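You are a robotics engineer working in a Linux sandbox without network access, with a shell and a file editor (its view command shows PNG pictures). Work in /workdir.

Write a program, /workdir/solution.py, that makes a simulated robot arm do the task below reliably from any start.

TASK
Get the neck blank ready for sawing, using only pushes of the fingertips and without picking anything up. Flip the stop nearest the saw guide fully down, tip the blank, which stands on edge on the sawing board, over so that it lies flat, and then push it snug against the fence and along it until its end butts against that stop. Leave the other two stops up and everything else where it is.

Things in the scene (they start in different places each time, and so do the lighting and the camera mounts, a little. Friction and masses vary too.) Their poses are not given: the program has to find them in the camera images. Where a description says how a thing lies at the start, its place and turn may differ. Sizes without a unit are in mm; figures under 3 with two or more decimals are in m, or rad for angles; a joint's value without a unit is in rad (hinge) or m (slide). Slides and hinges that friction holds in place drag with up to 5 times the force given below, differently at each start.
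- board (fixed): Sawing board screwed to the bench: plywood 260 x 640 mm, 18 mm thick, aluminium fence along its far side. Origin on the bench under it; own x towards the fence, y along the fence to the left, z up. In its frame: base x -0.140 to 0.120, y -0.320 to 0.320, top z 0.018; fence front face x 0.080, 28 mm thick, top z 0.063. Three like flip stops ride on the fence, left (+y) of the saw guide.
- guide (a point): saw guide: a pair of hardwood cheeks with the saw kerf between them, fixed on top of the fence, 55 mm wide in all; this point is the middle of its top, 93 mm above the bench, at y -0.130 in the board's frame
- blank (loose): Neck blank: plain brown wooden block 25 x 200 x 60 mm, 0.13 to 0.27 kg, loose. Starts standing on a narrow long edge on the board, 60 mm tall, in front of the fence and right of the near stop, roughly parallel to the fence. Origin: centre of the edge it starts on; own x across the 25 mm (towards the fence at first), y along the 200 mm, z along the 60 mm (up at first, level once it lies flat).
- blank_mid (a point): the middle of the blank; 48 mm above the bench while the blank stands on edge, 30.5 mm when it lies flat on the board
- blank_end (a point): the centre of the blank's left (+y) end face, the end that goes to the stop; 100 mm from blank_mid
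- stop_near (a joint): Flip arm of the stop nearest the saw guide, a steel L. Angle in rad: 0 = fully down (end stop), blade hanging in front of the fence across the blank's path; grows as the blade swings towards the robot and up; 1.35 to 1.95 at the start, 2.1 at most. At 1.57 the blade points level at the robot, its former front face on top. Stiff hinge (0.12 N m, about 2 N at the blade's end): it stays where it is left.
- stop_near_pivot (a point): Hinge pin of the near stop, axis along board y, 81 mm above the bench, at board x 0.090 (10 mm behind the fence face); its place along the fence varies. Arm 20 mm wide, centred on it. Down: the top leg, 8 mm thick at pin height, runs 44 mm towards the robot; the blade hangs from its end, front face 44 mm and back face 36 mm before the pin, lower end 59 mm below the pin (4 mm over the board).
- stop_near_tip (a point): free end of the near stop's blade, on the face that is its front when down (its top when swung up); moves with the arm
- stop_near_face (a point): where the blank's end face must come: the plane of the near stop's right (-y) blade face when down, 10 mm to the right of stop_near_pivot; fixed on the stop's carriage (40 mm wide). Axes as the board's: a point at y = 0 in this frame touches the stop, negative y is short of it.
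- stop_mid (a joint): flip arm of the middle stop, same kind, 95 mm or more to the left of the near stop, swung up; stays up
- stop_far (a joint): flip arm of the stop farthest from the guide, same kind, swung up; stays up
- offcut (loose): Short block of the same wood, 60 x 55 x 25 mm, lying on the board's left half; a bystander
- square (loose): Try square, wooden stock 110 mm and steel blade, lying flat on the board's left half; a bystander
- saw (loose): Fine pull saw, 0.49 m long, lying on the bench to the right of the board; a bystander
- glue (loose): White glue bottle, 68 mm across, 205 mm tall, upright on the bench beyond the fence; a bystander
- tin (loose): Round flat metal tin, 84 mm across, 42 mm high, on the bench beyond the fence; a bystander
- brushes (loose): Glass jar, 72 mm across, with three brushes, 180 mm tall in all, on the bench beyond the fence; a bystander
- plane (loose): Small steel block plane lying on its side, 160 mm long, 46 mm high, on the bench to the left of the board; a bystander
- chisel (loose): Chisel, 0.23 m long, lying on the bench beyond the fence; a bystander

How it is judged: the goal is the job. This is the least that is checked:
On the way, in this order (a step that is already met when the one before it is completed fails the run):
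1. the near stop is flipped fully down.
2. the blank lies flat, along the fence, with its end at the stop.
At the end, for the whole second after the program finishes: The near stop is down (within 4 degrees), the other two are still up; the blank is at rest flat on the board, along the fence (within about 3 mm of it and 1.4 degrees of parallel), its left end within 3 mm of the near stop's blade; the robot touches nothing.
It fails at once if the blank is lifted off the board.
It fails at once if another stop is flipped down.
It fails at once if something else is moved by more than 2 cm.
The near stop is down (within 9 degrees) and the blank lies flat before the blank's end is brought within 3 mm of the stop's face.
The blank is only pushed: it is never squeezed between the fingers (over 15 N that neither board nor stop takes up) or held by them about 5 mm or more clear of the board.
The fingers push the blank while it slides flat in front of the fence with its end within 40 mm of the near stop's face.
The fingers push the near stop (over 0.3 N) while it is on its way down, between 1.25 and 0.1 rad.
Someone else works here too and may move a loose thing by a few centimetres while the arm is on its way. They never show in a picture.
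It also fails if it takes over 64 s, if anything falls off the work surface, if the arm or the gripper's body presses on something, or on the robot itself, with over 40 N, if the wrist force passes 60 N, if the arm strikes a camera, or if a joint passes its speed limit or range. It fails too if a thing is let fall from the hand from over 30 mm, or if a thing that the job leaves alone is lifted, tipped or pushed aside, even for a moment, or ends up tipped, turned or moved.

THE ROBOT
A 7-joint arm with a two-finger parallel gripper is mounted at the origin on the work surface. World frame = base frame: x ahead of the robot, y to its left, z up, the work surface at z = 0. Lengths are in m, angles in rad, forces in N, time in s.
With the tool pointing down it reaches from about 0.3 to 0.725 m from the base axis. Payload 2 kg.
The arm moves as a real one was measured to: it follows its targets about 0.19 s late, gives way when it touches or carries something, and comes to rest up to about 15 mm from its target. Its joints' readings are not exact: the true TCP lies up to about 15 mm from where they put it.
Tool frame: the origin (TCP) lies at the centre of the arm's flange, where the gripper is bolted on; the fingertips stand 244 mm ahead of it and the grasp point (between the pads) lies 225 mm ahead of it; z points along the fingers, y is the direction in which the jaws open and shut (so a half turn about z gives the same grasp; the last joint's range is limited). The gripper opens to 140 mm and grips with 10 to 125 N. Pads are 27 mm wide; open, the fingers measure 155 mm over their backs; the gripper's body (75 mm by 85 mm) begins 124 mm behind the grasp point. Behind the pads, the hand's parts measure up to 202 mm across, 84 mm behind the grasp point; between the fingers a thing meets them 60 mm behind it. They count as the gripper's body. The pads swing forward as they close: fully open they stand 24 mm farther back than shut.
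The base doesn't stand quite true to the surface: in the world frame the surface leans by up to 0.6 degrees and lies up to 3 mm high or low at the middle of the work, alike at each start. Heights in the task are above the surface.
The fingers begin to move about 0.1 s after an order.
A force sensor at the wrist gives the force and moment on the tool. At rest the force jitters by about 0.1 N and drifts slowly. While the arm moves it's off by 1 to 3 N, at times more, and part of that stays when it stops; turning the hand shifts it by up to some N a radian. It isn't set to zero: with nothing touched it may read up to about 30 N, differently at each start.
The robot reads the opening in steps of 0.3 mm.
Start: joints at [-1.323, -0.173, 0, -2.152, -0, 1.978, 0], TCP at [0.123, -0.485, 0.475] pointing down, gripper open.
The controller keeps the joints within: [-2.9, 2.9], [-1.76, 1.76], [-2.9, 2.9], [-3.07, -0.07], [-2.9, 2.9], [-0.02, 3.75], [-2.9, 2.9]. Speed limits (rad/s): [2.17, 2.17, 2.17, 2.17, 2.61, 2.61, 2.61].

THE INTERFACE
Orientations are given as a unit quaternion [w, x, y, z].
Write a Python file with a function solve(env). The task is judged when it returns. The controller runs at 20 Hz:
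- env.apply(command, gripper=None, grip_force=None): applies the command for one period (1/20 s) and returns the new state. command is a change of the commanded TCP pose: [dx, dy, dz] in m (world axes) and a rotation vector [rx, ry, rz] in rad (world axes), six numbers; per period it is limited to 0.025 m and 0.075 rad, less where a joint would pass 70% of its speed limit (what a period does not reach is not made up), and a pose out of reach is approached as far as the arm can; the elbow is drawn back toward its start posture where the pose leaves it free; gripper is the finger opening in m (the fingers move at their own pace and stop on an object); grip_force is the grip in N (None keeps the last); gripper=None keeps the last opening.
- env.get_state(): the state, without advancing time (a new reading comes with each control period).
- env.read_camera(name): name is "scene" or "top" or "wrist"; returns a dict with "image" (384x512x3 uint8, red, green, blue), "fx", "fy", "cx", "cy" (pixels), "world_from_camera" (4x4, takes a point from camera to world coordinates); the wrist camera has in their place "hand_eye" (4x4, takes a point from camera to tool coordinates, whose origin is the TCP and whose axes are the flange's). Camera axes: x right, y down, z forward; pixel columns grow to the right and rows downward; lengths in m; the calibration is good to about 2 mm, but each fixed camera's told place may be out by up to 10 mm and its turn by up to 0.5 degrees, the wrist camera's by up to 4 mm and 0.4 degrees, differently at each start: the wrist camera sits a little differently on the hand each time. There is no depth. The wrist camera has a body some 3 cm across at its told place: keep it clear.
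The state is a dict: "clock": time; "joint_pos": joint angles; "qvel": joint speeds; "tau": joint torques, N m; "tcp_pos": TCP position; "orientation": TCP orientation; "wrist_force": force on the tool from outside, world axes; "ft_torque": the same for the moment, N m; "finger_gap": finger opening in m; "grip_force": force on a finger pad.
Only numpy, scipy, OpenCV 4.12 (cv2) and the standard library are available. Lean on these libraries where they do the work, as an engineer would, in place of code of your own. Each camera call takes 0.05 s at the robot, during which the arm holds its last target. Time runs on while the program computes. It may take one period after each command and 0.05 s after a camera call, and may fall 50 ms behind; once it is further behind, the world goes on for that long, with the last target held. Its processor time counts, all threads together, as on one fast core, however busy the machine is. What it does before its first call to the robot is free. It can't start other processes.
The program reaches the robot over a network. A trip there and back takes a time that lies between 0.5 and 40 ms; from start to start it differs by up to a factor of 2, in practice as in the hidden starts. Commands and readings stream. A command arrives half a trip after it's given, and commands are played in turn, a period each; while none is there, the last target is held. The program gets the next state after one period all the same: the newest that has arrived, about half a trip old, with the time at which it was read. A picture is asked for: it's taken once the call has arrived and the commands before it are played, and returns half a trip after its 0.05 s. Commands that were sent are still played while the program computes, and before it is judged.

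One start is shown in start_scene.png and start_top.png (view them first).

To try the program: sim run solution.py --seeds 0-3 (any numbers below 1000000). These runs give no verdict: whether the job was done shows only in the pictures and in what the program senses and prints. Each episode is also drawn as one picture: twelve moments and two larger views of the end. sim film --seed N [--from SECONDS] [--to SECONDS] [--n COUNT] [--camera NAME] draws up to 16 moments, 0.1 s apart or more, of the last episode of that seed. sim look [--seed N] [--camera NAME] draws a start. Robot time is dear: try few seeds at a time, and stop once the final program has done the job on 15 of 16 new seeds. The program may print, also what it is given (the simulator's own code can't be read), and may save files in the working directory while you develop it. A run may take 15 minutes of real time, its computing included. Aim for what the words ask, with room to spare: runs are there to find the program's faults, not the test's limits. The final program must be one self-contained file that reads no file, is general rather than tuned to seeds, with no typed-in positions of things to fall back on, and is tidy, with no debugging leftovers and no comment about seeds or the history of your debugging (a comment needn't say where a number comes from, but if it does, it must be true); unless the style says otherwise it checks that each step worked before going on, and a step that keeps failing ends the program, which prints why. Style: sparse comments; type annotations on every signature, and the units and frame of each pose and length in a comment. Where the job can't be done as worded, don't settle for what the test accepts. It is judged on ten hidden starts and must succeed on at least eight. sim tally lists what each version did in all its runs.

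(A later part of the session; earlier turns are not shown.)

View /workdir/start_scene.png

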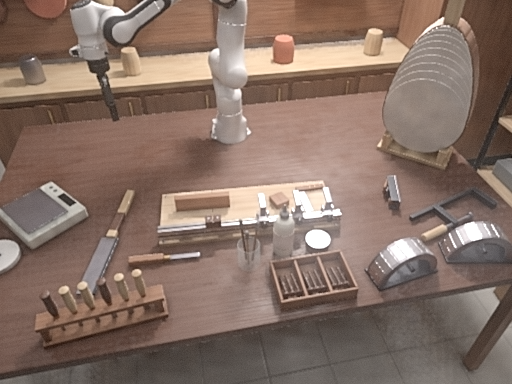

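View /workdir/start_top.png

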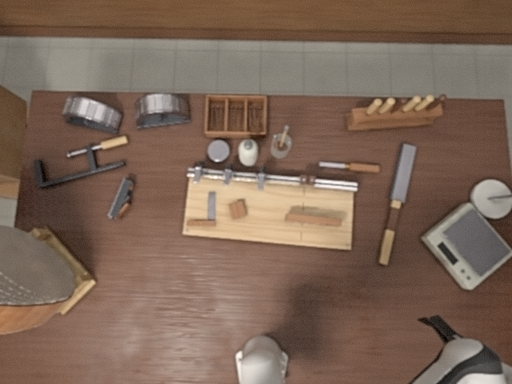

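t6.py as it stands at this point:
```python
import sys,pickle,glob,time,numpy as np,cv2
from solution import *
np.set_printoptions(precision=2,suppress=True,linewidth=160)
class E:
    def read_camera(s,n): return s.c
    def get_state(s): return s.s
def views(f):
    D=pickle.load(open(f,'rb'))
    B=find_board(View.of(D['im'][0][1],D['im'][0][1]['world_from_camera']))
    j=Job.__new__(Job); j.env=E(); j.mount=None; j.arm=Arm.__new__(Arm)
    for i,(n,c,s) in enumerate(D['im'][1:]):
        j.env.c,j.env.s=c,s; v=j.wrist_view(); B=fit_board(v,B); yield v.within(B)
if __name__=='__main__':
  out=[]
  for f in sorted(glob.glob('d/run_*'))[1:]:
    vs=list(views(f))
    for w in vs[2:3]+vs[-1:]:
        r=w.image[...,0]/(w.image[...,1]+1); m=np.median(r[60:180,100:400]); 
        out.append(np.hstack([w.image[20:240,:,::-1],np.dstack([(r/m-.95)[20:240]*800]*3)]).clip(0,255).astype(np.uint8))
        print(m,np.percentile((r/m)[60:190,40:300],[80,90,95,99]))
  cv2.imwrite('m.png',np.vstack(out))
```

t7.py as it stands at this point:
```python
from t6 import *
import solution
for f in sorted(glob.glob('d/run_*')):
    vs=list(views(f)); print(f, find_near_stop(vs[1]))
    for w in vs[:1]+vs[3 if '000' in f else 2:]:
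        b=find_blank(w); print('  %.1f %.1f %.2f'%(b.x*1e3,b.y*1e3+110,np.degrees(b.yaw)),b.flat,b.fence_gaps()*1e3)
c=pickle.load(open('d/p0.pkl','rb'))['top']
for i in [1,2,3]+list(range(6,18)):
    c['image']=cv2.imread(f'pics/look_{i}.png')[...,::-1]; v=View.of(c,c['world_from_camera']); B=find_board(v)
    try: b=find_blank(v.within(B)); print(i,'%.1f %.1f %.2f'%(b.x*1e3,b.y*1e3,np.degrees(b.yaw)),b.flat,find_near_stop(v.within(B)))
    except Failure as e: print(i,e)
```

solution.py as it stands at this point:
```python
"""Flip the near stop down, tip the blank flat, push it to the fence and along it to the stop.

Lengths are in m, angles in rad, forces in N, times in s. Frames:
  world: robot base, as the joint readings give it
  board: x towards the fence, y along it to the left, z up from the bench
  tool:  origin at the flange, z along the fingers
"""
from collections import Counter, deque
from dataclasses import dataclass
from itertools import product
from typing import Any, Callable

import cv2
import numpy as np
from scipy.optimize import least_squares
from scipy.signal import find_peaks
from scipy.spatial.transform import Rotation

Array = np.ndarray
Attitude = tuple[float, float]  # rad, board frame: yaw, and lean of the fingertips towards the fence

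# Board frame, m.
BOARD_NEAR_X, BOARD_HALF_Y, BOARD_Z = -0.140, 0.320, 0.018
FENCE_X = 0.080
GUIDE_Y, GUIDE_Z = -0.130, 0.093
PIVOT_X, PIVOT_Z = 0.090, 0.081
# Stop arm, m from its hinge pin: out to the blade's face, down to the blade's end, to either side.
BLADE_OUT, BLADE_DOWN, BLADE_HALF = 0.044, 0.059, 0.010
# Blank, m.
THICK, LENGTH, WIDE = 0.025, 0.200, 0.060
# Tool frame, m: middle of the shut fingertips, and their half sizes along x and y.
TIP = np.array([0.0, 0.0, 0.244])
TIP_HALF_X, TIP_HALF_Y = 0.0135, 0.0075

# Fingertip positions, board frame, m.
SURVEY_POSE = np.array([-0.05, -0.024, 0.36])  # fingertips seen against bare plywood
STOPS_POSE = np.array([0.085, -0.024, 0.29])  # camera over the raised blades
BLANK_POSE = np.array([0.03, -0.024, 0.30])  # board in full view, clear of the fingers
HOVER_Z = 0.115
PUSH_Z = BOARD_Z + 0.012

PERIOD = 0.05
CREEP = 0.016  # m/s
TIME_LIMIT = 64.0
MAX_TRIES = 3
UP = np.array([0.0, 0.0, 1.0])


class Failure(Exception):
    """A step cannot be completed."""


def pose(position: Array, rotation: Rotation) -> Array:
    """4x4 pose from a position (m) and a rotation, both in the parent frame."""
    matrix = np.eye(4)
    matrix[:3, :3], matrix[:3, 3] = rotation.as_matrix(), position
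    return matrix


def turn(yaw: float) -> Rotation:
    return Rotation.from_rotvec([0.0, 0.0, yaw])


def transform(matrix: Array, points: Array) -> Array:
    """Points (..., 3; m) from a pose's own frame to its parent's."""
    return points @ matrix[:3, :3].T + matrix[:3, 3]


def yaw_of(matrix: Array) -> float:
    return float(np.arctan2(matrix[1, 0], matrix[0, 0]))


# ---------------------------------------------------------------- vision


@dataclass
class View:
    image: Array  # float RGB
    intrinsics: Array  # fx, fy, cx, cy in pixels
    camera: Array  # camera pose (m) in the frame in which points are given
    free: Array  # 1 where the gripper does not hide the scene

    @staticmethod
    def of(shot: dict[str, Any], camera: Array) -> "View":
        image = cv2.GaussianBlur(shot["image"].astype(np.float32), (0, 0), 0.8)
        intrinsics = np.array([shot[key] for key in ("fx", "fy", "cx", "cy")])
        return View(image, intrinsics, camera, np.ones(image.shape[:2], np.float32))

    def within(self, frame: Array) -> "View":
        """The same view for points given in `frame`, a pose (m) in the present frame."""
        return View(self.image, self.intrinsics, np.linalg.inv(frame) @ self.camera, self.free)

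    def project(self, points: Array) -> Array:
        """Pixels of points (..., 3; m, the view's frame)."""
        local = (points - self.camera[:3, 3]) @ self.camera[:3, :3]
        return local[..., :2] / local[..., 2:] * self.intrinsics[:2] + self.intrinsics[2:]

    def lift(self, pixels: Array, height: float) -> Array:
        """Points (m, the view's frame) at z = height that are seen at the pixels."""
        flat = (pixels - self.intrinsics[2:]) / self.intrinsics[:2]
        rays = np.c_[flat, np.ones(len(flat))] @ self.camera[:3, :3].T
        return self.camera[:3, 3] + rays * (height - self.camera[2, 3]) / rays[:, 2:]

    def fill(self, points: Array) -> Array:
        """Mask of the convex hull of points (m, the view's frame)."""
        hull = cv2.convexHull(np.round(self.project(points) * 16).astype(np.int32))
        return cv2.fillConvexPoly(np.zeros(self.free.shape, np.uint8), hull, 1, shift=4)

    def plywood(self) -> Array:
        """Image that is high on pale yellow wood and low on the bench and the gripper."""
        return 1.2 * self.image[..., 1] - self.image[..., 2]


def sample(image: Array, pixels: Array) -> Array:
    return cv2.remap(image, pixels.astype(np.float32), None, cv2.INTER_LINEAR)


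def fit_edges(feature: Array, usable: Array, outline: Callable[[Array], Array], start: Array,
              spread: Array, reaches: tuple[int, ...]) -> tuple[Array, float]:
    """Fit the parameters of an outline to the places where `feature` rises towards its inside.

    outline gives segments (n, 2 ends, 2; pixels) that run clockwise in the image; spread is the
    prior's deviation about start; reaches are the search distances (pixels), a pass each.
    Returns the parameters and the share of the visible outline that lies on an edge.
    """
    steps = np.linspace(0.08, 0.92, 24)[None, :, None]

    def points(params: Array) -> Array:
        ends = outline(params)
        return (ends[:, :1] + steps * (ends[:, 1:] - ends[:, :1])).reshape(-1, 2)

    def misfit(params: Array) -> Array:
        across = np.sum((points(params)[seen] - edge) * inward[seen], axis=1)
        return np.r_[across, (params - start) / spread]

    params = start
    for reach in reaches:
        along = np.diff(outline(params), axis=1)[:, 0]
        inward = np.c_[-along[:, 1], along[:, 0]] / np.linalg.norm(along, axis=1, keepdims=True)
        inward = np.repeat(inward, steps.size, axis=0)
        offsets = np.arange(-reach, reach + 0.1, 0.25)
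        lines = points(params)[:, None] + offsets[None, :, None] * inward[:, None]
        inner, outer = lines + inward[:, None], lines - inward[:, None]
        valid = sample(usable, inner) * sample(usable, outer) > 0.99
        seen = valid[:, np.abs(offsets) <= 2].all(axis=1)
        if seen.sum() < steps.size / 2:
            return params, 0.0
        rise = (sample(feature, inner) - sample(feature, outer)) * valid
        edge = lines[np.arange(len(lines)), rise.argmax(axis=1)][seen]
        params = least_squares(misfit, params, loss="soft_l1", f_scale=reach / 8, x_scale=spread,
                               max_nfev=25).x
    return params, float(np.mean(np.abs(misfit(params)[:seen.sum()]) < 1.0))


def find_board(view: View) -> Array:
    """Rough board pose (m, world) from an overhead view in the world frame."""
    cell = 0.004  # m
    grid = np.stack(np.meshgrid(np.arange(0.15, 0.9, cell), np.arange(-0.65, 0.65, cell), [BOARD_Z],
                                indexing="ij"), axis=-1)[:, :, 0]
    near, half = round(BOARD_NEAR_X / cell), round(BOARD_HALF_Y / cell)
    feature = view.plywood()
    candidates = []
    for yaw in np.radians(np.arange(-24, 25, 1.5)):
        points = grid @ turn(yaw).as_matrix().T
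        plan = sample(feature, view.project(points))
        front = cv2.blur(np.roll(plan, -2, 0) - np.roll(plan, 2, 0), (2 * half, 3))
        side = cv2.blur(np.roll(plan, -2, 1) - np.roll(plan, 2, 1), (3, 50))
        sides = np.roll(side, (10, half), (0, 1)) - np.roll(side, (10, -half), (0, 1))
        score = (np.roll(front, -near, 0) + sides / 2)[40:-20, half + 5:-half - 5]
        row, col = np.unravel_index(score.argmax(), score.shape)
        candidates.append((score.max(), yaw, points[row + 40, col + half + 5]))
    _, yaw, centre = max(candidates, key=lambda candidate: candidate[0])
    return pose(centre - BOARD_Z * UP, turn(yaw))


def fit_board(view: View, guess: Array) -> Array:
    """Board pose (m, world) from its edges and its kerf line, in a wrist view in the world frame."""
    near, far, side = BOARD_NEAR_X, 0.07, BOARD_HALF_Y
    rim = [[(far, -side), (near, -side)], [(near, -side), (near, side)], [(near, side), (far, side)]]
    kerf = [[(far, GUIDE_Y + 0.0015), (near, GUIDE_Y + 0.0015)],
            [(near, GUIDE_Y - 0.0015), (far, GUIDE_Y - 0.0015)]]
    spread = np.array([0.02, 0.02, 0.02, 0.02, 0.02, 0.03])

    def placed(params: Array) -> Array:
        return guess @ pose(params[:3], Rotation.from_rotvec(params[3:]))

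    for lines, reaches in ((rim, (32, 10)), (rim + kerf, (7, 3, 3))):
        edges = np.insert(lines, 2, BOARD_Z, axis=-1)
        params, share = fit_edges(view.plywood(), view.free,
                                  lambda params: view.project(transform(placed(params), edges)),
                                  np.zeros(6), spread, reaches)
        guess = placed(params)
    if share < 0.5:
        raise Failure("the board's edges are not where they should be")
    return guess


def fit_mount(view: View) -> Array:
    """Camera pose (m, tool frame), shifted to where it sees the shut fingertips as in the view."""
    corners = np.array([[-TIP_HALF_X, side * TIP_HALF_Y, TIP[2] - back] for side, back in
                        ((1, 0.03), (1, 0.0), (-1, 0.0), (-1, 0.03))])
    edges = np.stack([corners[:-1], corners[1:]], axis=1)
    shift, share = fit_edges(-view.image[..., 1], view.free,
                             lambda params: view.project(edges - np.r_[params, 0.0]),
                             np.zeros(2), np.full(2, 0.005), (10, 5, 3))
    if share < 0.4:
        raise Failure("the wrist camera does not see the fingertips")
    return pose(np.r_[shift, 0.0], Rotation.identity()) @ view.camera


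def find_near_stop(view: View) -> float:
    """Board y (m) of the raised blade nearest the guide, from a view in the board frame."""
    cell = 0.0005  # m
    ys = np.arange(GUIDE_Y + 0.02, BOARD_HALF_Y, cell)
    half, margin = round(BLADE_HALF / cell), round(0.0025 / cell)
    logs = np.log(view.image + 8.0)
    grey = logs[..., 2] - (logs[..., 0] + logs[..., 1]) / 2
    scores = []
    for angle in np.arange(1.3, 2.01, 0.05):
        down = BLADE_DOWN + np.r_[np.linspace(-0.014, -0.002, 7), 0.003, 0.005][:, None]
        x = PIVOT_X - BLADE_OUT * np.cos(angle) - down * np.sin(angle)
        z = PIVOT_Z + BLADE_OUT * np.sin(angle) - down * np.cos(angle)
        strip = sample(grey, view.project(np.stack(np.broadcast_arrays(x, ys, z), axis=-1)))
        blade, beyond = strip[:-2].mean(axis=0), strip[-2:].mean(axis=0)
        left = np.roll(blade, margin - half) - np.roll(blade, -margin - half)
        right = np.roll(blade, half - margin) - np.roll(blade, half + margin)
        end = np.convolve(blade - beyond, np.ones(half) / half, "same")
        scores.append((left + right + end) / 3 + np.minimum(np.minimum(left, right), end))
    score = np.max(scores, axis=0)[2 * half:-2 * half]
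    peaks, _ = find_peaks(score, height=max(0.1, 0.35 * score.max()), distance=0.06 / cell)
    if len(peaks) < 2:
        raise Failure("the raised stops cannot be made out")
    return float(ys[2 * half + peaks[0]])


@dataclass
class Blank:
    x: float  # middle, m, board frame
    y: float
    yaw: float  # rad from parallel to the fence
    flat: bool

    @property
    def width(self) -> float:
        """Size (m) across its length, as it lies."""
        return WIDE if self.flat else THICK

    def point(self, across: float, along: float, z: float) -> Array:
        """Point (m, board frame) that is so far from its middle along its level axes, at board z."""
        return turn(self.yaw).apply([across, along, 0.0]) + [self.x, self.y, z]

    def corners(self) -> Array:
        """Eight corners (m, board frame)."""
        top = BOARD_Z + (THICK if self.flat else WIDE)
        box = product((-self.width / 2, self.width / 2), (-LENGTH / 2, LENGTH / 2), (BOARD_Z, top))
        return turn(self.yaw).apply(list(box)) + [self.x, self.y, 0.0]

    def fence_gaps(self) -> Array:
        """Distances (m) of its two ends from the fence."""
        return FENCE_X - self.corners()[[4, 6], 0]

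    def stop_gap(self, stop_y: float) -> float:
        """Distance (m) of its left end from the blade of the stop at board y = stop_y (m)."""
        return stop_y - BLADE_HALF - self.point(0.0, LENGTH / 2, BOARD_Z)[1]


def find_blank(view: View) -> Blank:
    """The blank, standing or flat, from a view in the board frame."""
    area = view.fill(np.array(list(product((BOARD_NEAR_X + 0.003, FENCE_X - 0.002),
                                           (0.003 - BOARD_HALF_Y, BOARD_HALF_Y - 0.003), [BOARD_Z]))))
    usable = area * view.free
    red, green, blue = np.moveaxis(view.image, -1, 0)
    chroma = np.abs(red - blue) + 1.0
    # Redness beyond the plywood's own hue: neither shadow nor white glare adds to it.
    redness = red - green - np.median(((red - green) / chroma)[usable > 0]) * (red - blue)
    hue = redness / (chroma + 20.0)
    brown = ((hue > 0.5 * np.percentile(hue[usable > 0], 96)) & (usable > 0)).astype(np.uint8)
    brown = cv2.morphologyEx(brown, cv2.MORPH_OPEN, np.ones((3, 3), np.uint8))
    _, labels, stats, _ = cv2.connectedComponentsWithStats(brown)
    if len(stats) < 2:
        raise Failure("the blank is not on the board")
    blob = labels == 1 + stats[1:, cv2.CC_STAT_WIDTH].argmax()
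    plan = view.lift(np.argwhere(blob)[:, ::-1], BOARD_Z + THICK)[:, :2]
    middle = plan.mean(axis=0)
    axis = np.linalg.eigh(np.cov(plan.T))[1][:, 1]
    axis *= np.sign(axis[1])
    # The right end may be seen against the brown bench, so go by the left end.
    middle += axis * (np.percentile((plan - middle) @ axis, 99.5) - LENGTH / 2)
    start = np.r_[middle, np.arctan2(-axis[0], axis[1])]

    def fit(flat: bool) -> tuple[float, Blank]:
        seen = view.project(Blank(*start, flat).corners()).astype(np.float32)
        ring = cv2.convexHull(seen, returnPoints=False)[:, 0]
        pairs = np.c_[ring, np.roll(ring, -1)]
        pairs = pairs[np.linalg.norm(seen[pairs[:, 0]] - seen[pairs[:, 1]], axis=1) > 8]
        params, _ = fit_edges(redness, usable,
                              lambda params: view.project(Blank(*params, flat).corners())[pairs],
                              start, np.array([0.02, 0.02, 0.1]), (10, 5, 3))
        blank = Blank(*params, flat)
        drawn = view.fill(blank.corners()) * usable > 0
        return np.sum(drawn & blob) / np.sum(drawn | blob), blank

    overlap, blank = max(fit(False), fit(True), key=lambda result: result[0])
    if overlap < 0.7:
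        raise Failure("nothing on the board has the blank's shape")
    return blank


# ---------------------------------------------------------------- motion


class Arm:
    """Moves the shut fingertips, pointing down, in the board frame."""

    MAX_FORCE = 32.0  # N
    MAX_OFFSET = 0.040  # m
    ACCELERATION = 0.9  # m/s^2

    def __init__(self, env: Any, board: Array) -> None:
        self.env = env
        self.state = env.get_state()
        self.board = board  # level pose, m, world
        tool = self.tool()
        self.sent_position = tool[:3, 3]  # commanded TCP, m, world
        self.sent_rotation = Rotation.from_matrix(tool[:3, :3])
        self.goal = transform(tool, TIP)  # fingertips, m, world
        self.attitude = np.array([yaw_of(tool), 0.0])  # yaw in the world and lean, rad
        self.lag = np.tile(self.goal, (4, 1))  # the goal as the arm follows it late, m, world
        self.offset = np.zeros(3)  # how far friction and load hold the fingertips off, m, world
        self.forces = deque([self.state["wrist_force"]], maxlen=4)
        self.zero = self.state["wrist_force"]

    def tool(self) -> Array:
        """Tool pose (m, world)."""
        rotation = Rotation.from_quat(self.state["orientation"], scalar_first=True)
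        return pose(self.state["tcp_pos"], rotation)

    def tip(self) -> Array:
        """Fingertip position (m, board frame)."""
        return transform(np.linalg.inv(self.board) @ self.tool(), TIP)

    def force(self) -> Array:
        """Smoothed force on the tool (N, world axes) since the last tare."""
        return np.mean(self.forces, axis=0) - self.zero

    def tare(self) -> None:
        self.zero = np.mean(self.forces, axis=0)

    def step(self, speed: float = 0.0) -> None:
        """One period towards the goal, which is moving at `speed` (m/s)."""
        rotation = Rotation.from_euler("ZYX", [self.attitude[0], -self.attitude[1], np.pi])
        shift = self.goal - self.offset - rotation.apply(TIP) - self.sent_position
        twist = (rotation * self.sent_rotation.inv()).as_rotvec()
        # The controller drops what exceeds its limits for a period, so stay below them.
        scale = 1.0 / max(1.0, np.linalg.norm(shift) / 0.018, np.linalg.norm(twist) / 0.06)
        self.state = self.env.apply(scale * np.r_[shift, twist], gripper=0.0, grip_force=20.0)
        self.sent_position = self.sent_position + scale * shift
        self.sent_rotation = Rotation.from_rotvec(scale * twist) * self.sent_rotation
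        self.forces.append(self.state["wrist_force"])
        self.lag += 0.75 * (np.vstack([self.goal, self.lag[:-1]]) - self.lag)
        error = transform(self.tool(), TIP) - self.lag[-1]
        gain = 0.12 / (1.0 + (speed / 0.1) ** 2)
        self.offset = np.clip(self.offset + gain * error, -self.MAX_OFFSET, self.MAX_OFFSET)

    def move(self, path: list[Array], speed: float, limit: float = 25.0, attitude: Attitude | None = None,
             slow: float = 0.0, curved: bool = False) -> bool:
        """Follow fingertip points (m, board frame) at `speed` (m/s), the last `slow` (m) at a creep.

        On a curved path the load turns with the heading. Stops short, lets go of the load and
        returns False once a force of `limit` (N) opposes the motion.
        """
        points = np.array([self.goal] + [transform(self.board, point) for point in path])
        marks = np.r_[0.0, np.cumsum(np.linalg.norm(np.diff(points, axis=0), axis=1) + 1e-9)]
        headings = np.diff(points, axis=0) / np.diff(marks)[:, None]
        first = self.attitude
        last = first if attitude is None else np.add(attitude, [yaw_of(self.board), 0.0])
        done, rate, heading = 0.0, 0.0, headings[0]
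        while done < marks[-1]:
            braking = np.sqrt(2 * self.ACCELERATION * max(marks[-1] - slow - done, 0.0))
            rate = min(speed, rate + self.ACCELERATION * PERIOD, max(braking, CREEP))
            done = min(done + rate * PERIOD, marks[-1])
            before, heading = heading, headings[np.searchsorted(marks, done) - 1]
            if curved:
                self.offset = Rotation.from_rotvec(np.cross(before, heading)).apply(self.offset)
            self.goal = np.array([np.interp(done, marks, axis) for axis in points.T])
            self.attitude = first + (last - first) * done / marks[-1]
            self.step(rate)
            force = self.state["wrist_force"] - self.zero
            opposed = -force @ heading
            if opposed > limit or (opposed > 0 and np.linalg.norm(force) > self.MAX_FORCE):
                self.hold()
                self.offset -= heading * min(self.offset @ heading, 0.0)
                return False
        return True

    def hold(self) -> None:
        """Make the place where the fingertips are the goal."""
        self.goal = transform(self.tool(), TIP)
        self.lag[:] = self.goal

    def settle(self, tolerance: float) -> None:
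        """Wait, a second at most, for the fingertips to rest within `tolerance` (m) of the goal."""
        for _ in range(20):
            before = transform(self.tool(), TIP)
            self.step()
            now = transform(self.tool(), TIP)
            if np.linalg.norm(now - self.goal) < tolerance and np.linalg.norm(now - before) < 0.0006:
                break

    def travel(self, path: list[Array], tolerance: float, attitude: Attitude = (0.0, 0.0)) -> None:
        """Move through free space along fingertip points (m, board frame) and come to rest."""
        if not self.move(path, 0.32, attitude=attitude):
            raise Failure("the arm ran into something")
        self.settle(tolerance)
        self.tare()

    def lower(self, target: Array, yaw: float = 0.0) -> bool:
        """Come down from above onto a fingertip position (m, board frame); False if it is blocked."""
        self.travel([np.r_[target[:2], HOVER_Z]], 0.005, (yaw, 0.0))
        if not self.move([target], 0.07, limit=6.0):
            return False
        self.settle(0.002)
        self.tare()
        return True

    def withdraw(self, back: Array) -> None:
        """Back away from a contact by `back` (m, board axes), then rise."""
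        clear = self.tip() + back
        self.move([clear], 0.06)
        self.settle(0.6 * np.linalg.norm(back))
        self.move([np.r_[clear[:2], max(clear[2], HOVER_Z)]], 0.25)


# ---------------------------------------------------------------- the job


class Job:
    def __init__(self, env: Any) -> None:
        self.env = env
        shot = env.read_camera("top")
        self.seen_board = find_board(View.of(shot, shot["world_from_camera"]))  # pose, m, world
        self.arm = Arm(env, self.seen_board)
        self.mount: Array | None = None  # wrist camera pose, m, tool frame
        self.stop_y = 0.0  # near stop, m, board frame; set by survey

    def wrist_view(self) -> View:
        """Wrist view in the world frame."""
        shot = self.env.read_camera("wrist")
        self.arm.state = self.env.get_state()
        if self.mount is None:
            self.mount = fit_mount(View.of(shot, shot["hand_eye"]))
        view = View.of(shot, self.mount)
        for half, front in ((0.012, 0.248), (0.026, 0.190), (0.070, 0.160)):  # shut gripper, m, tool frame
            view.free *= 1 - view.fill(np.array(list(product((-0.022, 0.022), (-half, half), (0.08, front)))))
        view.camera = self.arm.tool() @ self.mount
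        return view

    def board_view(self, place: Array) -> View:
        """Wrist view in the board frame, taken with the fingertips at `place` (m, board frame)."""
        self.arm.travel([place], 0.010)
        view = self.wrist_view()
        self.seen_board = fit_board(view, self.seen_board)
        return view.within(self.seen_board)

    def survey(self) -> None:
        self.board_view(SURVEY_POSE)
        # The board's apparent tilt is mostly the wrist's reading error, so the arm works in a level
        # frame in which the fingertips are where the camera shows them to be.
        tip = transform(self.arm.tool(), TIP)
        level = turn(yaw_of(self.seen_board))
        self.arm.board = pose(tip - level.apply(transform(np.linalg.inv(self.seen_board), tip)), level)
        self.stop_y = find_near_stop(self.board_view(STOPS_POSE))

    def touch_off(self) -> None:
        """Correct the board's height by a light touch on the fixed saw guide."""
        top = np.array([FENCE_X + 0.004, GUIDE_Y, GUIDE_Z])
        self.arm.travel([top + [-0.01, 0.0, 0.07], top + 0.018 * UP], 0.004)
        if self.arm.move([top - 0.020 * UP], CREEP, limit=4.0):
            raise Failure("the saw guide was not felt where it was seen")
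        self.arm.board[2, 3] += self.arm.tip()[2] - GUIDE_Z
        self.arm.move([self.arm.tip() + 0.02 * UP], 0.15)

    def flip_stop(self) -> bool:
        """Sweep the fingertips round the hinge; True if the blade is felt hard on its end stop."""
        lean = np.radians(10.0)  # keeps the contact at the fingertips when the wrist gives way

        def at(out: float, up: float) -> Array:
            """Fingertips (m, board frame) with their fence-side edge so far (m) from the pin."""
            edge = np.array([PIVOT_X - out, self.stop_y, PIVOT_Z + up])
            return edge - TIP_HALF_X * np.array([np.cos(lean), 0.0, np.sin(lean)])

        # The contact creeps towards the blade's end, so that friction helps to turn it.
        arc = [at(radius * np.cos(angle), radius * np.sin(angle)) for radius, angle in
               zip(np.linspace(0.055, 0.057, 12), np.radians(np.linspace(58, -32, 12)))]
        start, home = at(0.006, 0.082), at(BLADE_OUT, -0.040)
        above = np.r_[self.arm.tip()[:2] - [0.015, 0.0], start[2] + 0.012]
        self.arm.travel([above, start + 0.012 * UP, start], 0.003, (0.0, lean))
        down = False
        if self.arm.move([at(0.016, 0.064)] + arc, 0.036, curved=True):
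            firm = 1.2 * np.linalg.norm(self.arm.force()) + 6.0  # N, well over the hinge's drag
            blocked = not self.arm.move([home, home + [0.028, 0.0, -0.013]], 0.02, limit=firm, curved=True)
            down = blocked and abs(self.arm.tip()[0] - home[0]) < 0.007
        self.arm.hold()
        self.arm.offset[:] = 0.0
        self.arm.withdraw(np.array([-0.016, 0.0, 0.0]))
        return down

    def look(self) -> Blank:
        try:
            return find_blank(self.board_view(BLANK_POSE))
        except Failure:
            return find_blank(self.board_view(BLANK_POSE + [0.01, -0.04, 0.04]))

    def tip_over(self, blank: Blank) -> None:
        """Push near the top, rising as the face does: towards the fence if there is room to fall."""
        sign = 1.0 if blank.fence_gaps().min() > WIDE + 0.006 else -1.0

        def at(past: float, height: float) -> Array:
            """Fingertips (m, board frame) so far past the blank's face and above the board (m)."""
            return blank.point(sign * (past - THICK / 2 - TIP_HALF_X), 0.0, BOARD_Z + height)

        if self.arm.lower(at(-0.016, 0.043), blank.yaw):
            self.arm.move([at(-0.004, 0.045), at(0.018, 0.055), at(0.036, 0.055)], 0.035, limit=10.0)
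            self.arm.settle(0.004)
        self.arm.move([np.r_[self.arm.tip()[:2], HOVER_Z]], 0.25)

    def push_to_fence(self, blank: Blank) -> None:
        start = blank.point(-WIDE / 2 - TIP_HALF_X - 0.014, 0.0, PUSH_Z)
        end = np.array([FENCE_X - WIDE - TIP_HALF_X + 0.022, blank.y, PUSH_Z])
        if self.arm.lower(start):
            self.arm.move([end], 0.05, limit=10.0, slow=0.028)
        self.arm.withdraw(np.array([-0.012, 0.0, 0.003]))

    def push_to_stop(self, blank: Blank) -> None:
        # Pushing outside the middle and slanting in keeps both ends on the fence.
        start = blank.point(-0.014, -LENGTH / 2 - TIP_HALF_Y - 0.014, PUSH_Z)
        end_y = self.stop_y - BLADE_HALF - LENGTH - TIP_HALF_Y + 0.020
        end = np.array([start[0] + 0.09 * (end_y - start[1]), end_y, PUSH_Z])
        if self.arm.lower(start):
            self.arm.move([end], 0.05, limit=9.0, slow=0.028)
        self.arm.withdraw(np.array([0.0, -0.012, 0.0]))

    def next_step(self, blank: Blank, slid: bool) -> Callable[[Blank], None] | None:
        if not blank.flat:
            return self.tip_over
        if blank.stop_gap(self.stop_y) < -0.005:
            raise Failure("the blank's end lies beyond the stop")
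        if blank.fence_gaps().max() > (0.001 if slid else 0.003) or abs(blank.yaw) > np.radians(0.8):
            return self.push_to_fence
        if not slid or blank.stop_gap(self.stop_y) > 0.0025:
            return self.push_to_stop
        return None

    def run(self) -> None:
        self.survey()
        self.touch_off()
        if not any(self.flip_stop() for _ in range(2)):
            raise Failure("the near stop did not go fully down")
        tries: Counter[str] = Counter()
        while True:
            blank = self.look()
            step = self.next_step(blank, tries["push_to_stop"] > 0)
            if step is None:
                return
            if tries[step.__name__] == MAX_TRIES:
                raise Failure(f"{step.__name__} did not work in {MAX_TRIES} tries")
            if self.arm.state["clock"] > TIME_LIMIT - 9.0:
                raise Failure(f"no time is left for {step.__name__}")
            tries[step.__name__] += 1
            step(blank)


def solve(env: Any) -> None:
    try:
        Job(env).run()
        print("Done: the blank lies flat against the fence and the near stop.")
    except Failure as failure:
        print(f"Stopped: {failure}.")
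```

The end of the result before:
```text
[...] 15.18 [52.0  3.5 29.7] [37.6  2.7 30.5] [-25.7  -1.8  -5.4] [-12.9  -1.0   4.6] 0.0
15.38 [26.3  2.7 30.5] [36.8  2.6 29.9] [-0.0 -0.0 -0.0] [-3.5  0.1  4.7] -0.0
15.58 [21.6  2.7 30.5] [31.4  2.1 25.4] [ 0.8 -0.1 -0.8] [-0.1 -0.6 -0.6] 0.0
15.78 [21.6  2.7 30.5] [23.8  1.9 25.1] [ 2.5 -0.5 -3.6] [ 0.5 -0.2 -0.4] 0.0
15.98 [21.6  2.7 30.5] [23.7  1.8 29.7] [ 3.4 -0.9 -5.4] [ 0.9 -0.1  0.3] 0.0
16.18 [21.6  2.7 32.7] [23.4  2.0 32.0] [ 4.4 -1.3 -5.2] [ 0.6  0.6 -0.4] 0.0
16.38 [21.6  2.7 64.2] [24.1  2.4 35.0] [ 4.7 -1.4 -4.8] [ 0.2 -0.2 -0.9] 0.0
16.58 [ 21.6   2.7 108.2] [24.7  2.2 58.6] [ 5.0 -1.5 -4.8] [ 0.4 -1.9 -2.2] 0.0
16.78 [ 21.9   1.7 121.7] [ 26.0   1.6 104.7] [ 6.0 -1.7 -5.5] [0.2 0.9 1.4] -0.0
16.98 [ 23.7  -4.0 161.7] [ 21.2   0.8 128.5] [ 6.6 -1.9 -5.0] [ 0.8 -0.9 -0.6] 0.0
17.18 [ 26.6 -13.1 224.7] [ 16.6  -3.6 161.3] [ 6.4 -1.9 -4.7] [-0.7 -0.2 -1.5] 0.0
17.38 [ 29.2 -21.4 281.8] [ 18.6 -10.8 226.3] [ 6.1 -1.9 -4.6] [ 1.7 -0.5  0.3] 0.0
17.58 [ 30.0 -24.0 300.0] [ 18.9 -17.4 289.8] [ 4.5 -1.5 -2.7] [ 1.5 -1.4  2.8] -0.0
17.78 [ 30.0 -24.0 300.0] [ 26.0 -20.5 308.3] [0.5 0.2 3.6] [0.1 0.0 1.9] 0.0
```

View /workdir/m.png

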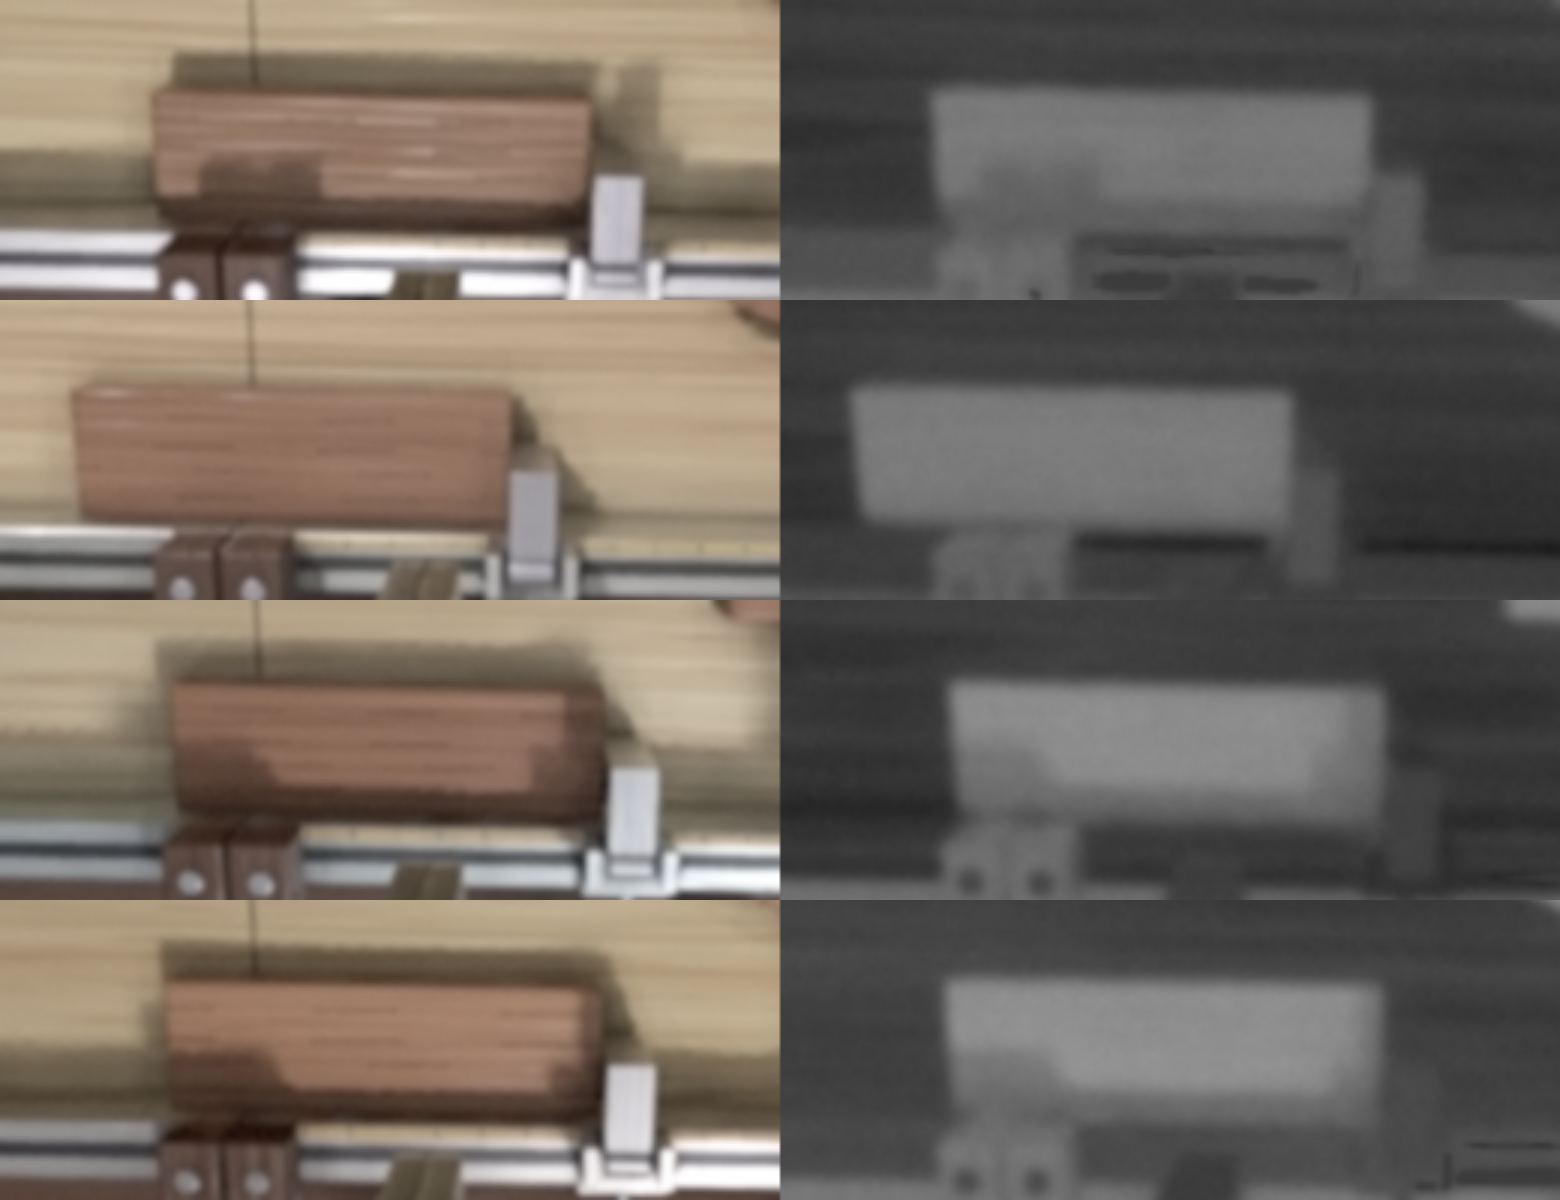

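```bash
cd /workdir; python3 - <<'E'
exec(open('ed.py').read())
between("    red, green, blue = np.moveaxis","    brown = cv2.morph",'''    red, green, blue = np.moveaxis(view.image, -1, 0)
    warmth = np.maximum(red - blue, 1.0)
    # Redness beyond the plywood's own hue: neither shadow nor white glare adds to it.
    redness = red - green - np.median(((red - green) / warmth)[usable]) * warmth
    saturation = warmth / (red + 1.0)
    redness *= np.clip(3 * saturation / np.median(saturation[usable]) - 1, 0.0, 1.0)  # steel is grey
    hue = redness / (warmth + 20.0)
    brown = ((hue > 0.5 * np.percentile(hue[usable], 96)) & usable).astype(np.uint8)
''')
rep("usable = area * view.free","usable = area * view.free > 0")
rep("valid = sample(usable, inner) * sample(usable, outer) > 0.99","valid = sample(usable, inner) * sample(usable, outer) > 0.99")
between("    # The right end may be seen","    if overlap <",'''    # Either end may run into something else that is brown, so each is tried as the true one.
    ends = np.percentile((plan - middle) @ axis, [0.5, 99.5]) + [LENGTH / 2, -LENGTH / 2]
    starts = [np.r_[middle + end * axis, np.arctan2(-axis[0], axis[1])] for end in ends]

    def fit(start: Array, flat: bool) -> tuple[float, Blank]:
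        """Overlap with the blob and fitted blank, from x, y (m) and yaw in the board frame."""
        seen = view.project(Blank(*start, flat).corners()).astype(np.float32)
        ring = cv2.convexHull(seen, returnPoints=False)[:, 0]
        pairs = np.c_[ring, np.roll(ring, -1)]
        pairs = pairs[np.linalg.norm(seen[pairs[:, 0]] - seen[pairs[:, 1]], axis=1) > 8]
        params, _ = fit_edges(redness, usable.astype(np.float32),
                              lambda params: view.project(Blank(*params, flat).corners())[pairs],
                              start, np.array([0.02, 0.02, 0.1]), (10, 5, 3))
        blank = Blank(*params, flat)
        drawn = (view.fill(blank.corners()) > 0) & usable
        return np.sum(drawn & blob) / np.sum(drawn | blob), blank

    overlap, blank = max((fit(start, flat) for start in starts for flat in (False, True)),
                         key=lambda result: result[0])
''')
rep("1.2 * np.linalg.norm(self.arm.force()) + 6.0","1.4 * np.linalg.norm(self.arm.force()) + 5.0")
rep("blocked = not self.arm.move([home","self.arm.move([home")
rep("down = blocked and abs(self.arm.tip()[0] - home[0]) < 0.007","down = -0.003 < self.arm.tip()[0] - home[0] < 0.012  # under load the reading runs ahead")
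save()
E
cat > t7.py <<'E'
from t6 import *
import solution
out=[]
for f in sorted(glob.glob('d/run_*'))[int(sys.argv[1]):]:
    vs=list(views(f)); print(f, '%.4f'%find_near_stop(vs[1]))
    c=pickle.load(open(f,'rb'))['im'][0][1]; v=View.of(c,c['world_from_camera']); row=[]
    for k,w in enumerate([v.within(find_board(v))]+vs[:1]+vs[3 if '000' in f else 2:]):
        t=time.time()
        try: b=find_blank(w)
        except Failure as e: print(e); continue
        print('  %.1f %.1f %.2f'%(b.x*1e3,b.y*1e3+110,np.degrees(b.yaw)),b.flat,b.fence_gaps()*1e3,'%.2f'%(time.time()-t))
        if k in(2,3):
            im=cv2.resize(w.image[60:200,20:280,::-1].astype(np.uint8),None,fx=3,fy=3)
            for p in w.project(b.corners()): cv2.circle(im,tuple(np.round((p-[20,60]+.5)*3).astype(int)),2,(0,255,0),-1)
            row.append(im)
    if len(row)==2: out.append(np.hstack(row))
cv2.imwrite('m.png',np.vstack(out[-4:]))
E
python3 t7.py 0
```

View /workdir/m.png

```text
d/run_000.pkl4848 0.0190
  -50.8 -62.6 -4.65 False [126.4  110.19] 0.03
  -50.7 -60.6 -3.44 False [124.2 112.2] 0.04
  -51.0 -60.4 -4.05 False [125.63 111.5 ] 0.04
  -8.3 -64.1 -3.90 True [65.15 51.53] 0.04
  52.0 -65.7 -0.09 True [-1.82 -2.12] 0.04
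  51.7 19.2 0.06 True [-1.82 -1.62] 0.04
d/run_001.pkl5702 0.0410
  -43.4 -52.5 3.74 False [104.35 117.41] 0.04
  -46.3 -50.7 5.37 False [104.5  123.22] 0.04
  -47.0 -50.2 4.15 False [107.29 121.77] 0.03
d/run_002.pkl5141 0.0060
  -45.5 -49.2 7.34 False [100.3  125.84] 0.05
  -50.2 -48.8 7.71 False [104.37 131.2 ] 0.04
  -50.7 -48.8 6.79 False [106.49 130.12] 0.04
  -9.2 -43.9 6.96 True [47.26 71.5 ] 0.04
  51.9 -39.8 -0.19 True [-1.57 -2.21] 0.04
  50.9 6.1 -0.44 True [-0.12 -1.66] 0.03
d/run_003.pkl5056 0.0405
  -34.0 -55.8 1.43 False [ 99.05 104.05] 0.04
  -37.4 -58.5 1.07 False [103.01 106.73] 0.04
  -37.9 -56.7 0.91 False [103.77 106.95] 0.04
  4.1 -56.7 0.94 True [44.25 47.54] 0.04
  51.3 -58.2 -0.04 True [-1.21 -1.37] 0.04
  51.5 42.5 -0.26 True [-1.03 -1.95] 0.04
d/run_004.pkl5456 0.0380
  -41.8 -54.9 3.61 False [103.03 115.62] 0.04
  -40.1 -52.2 5.36 False [ 98.37 117.04] 0.04
  -42.1 -51.2 4.12 False [102.46 116.83] 0.05
  1.1 -47.9 4.24 True [41.6  56.38] 0.04
  52.3 -48.5 0.15 True [-2.53 -2.01] 0.04
  51.7 38.7 -0.15 True [-1.4  -1.91] 0.05
d/run_005.pkl5289 0.0035
  -30.6 -76.2 -6.67 False [109.76  86.53] 0.03
  -33.3 -77.2 -6.51 False [112.26  89.59] 0.04
  -33.9 -84.5 -7.24 False [114.11  88.89] 0.04
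  8.7 -80.3 -7.03 True [53.73 29.25] 0.04
  52.1 -83.4 -0.44 True [-1.37 -2.92] 0.04
  52.3 3.4 0.07 True [-2.42 -2.17] 0.04
d/run_006.pkl5200 0.0450
  -39.7 -73.1 7.53 False [ 94.18 120.38] 0.03
  -38.2 -80.2 6.97 False [ 93.65 117.92] 0.04
  -43.1 -80.4 7.28 False [ 98.02 123.34] 0.04
  -2.1 -66.2 7.12 True [39.9  64.71] 0.04
  52.3 -64.1 -0.35 True [-1.67 -2.88] 0.04
  52.6 44.8 0.15 True [-2.82 -2.3 ] 0.04
d/run_007.pkl4975 0.0440
  -47.0 -71.9 -2.81 False [119.4 109.6] 0.03
  -47.6 -70.1 -1.42 False [117.62 112.68] 0.04
  -49.0 -68.7 -2.61 False [121.09 111.99] 0.04
  -6.5 -70.6 -2.70 True [61.26 51.83] 0.03
  52.0 -71.5 -0.15 True [-1.69 -2.23] 0.03
  52.1 44.4 0.11 True [-2.33 -1.94] 0.04
```

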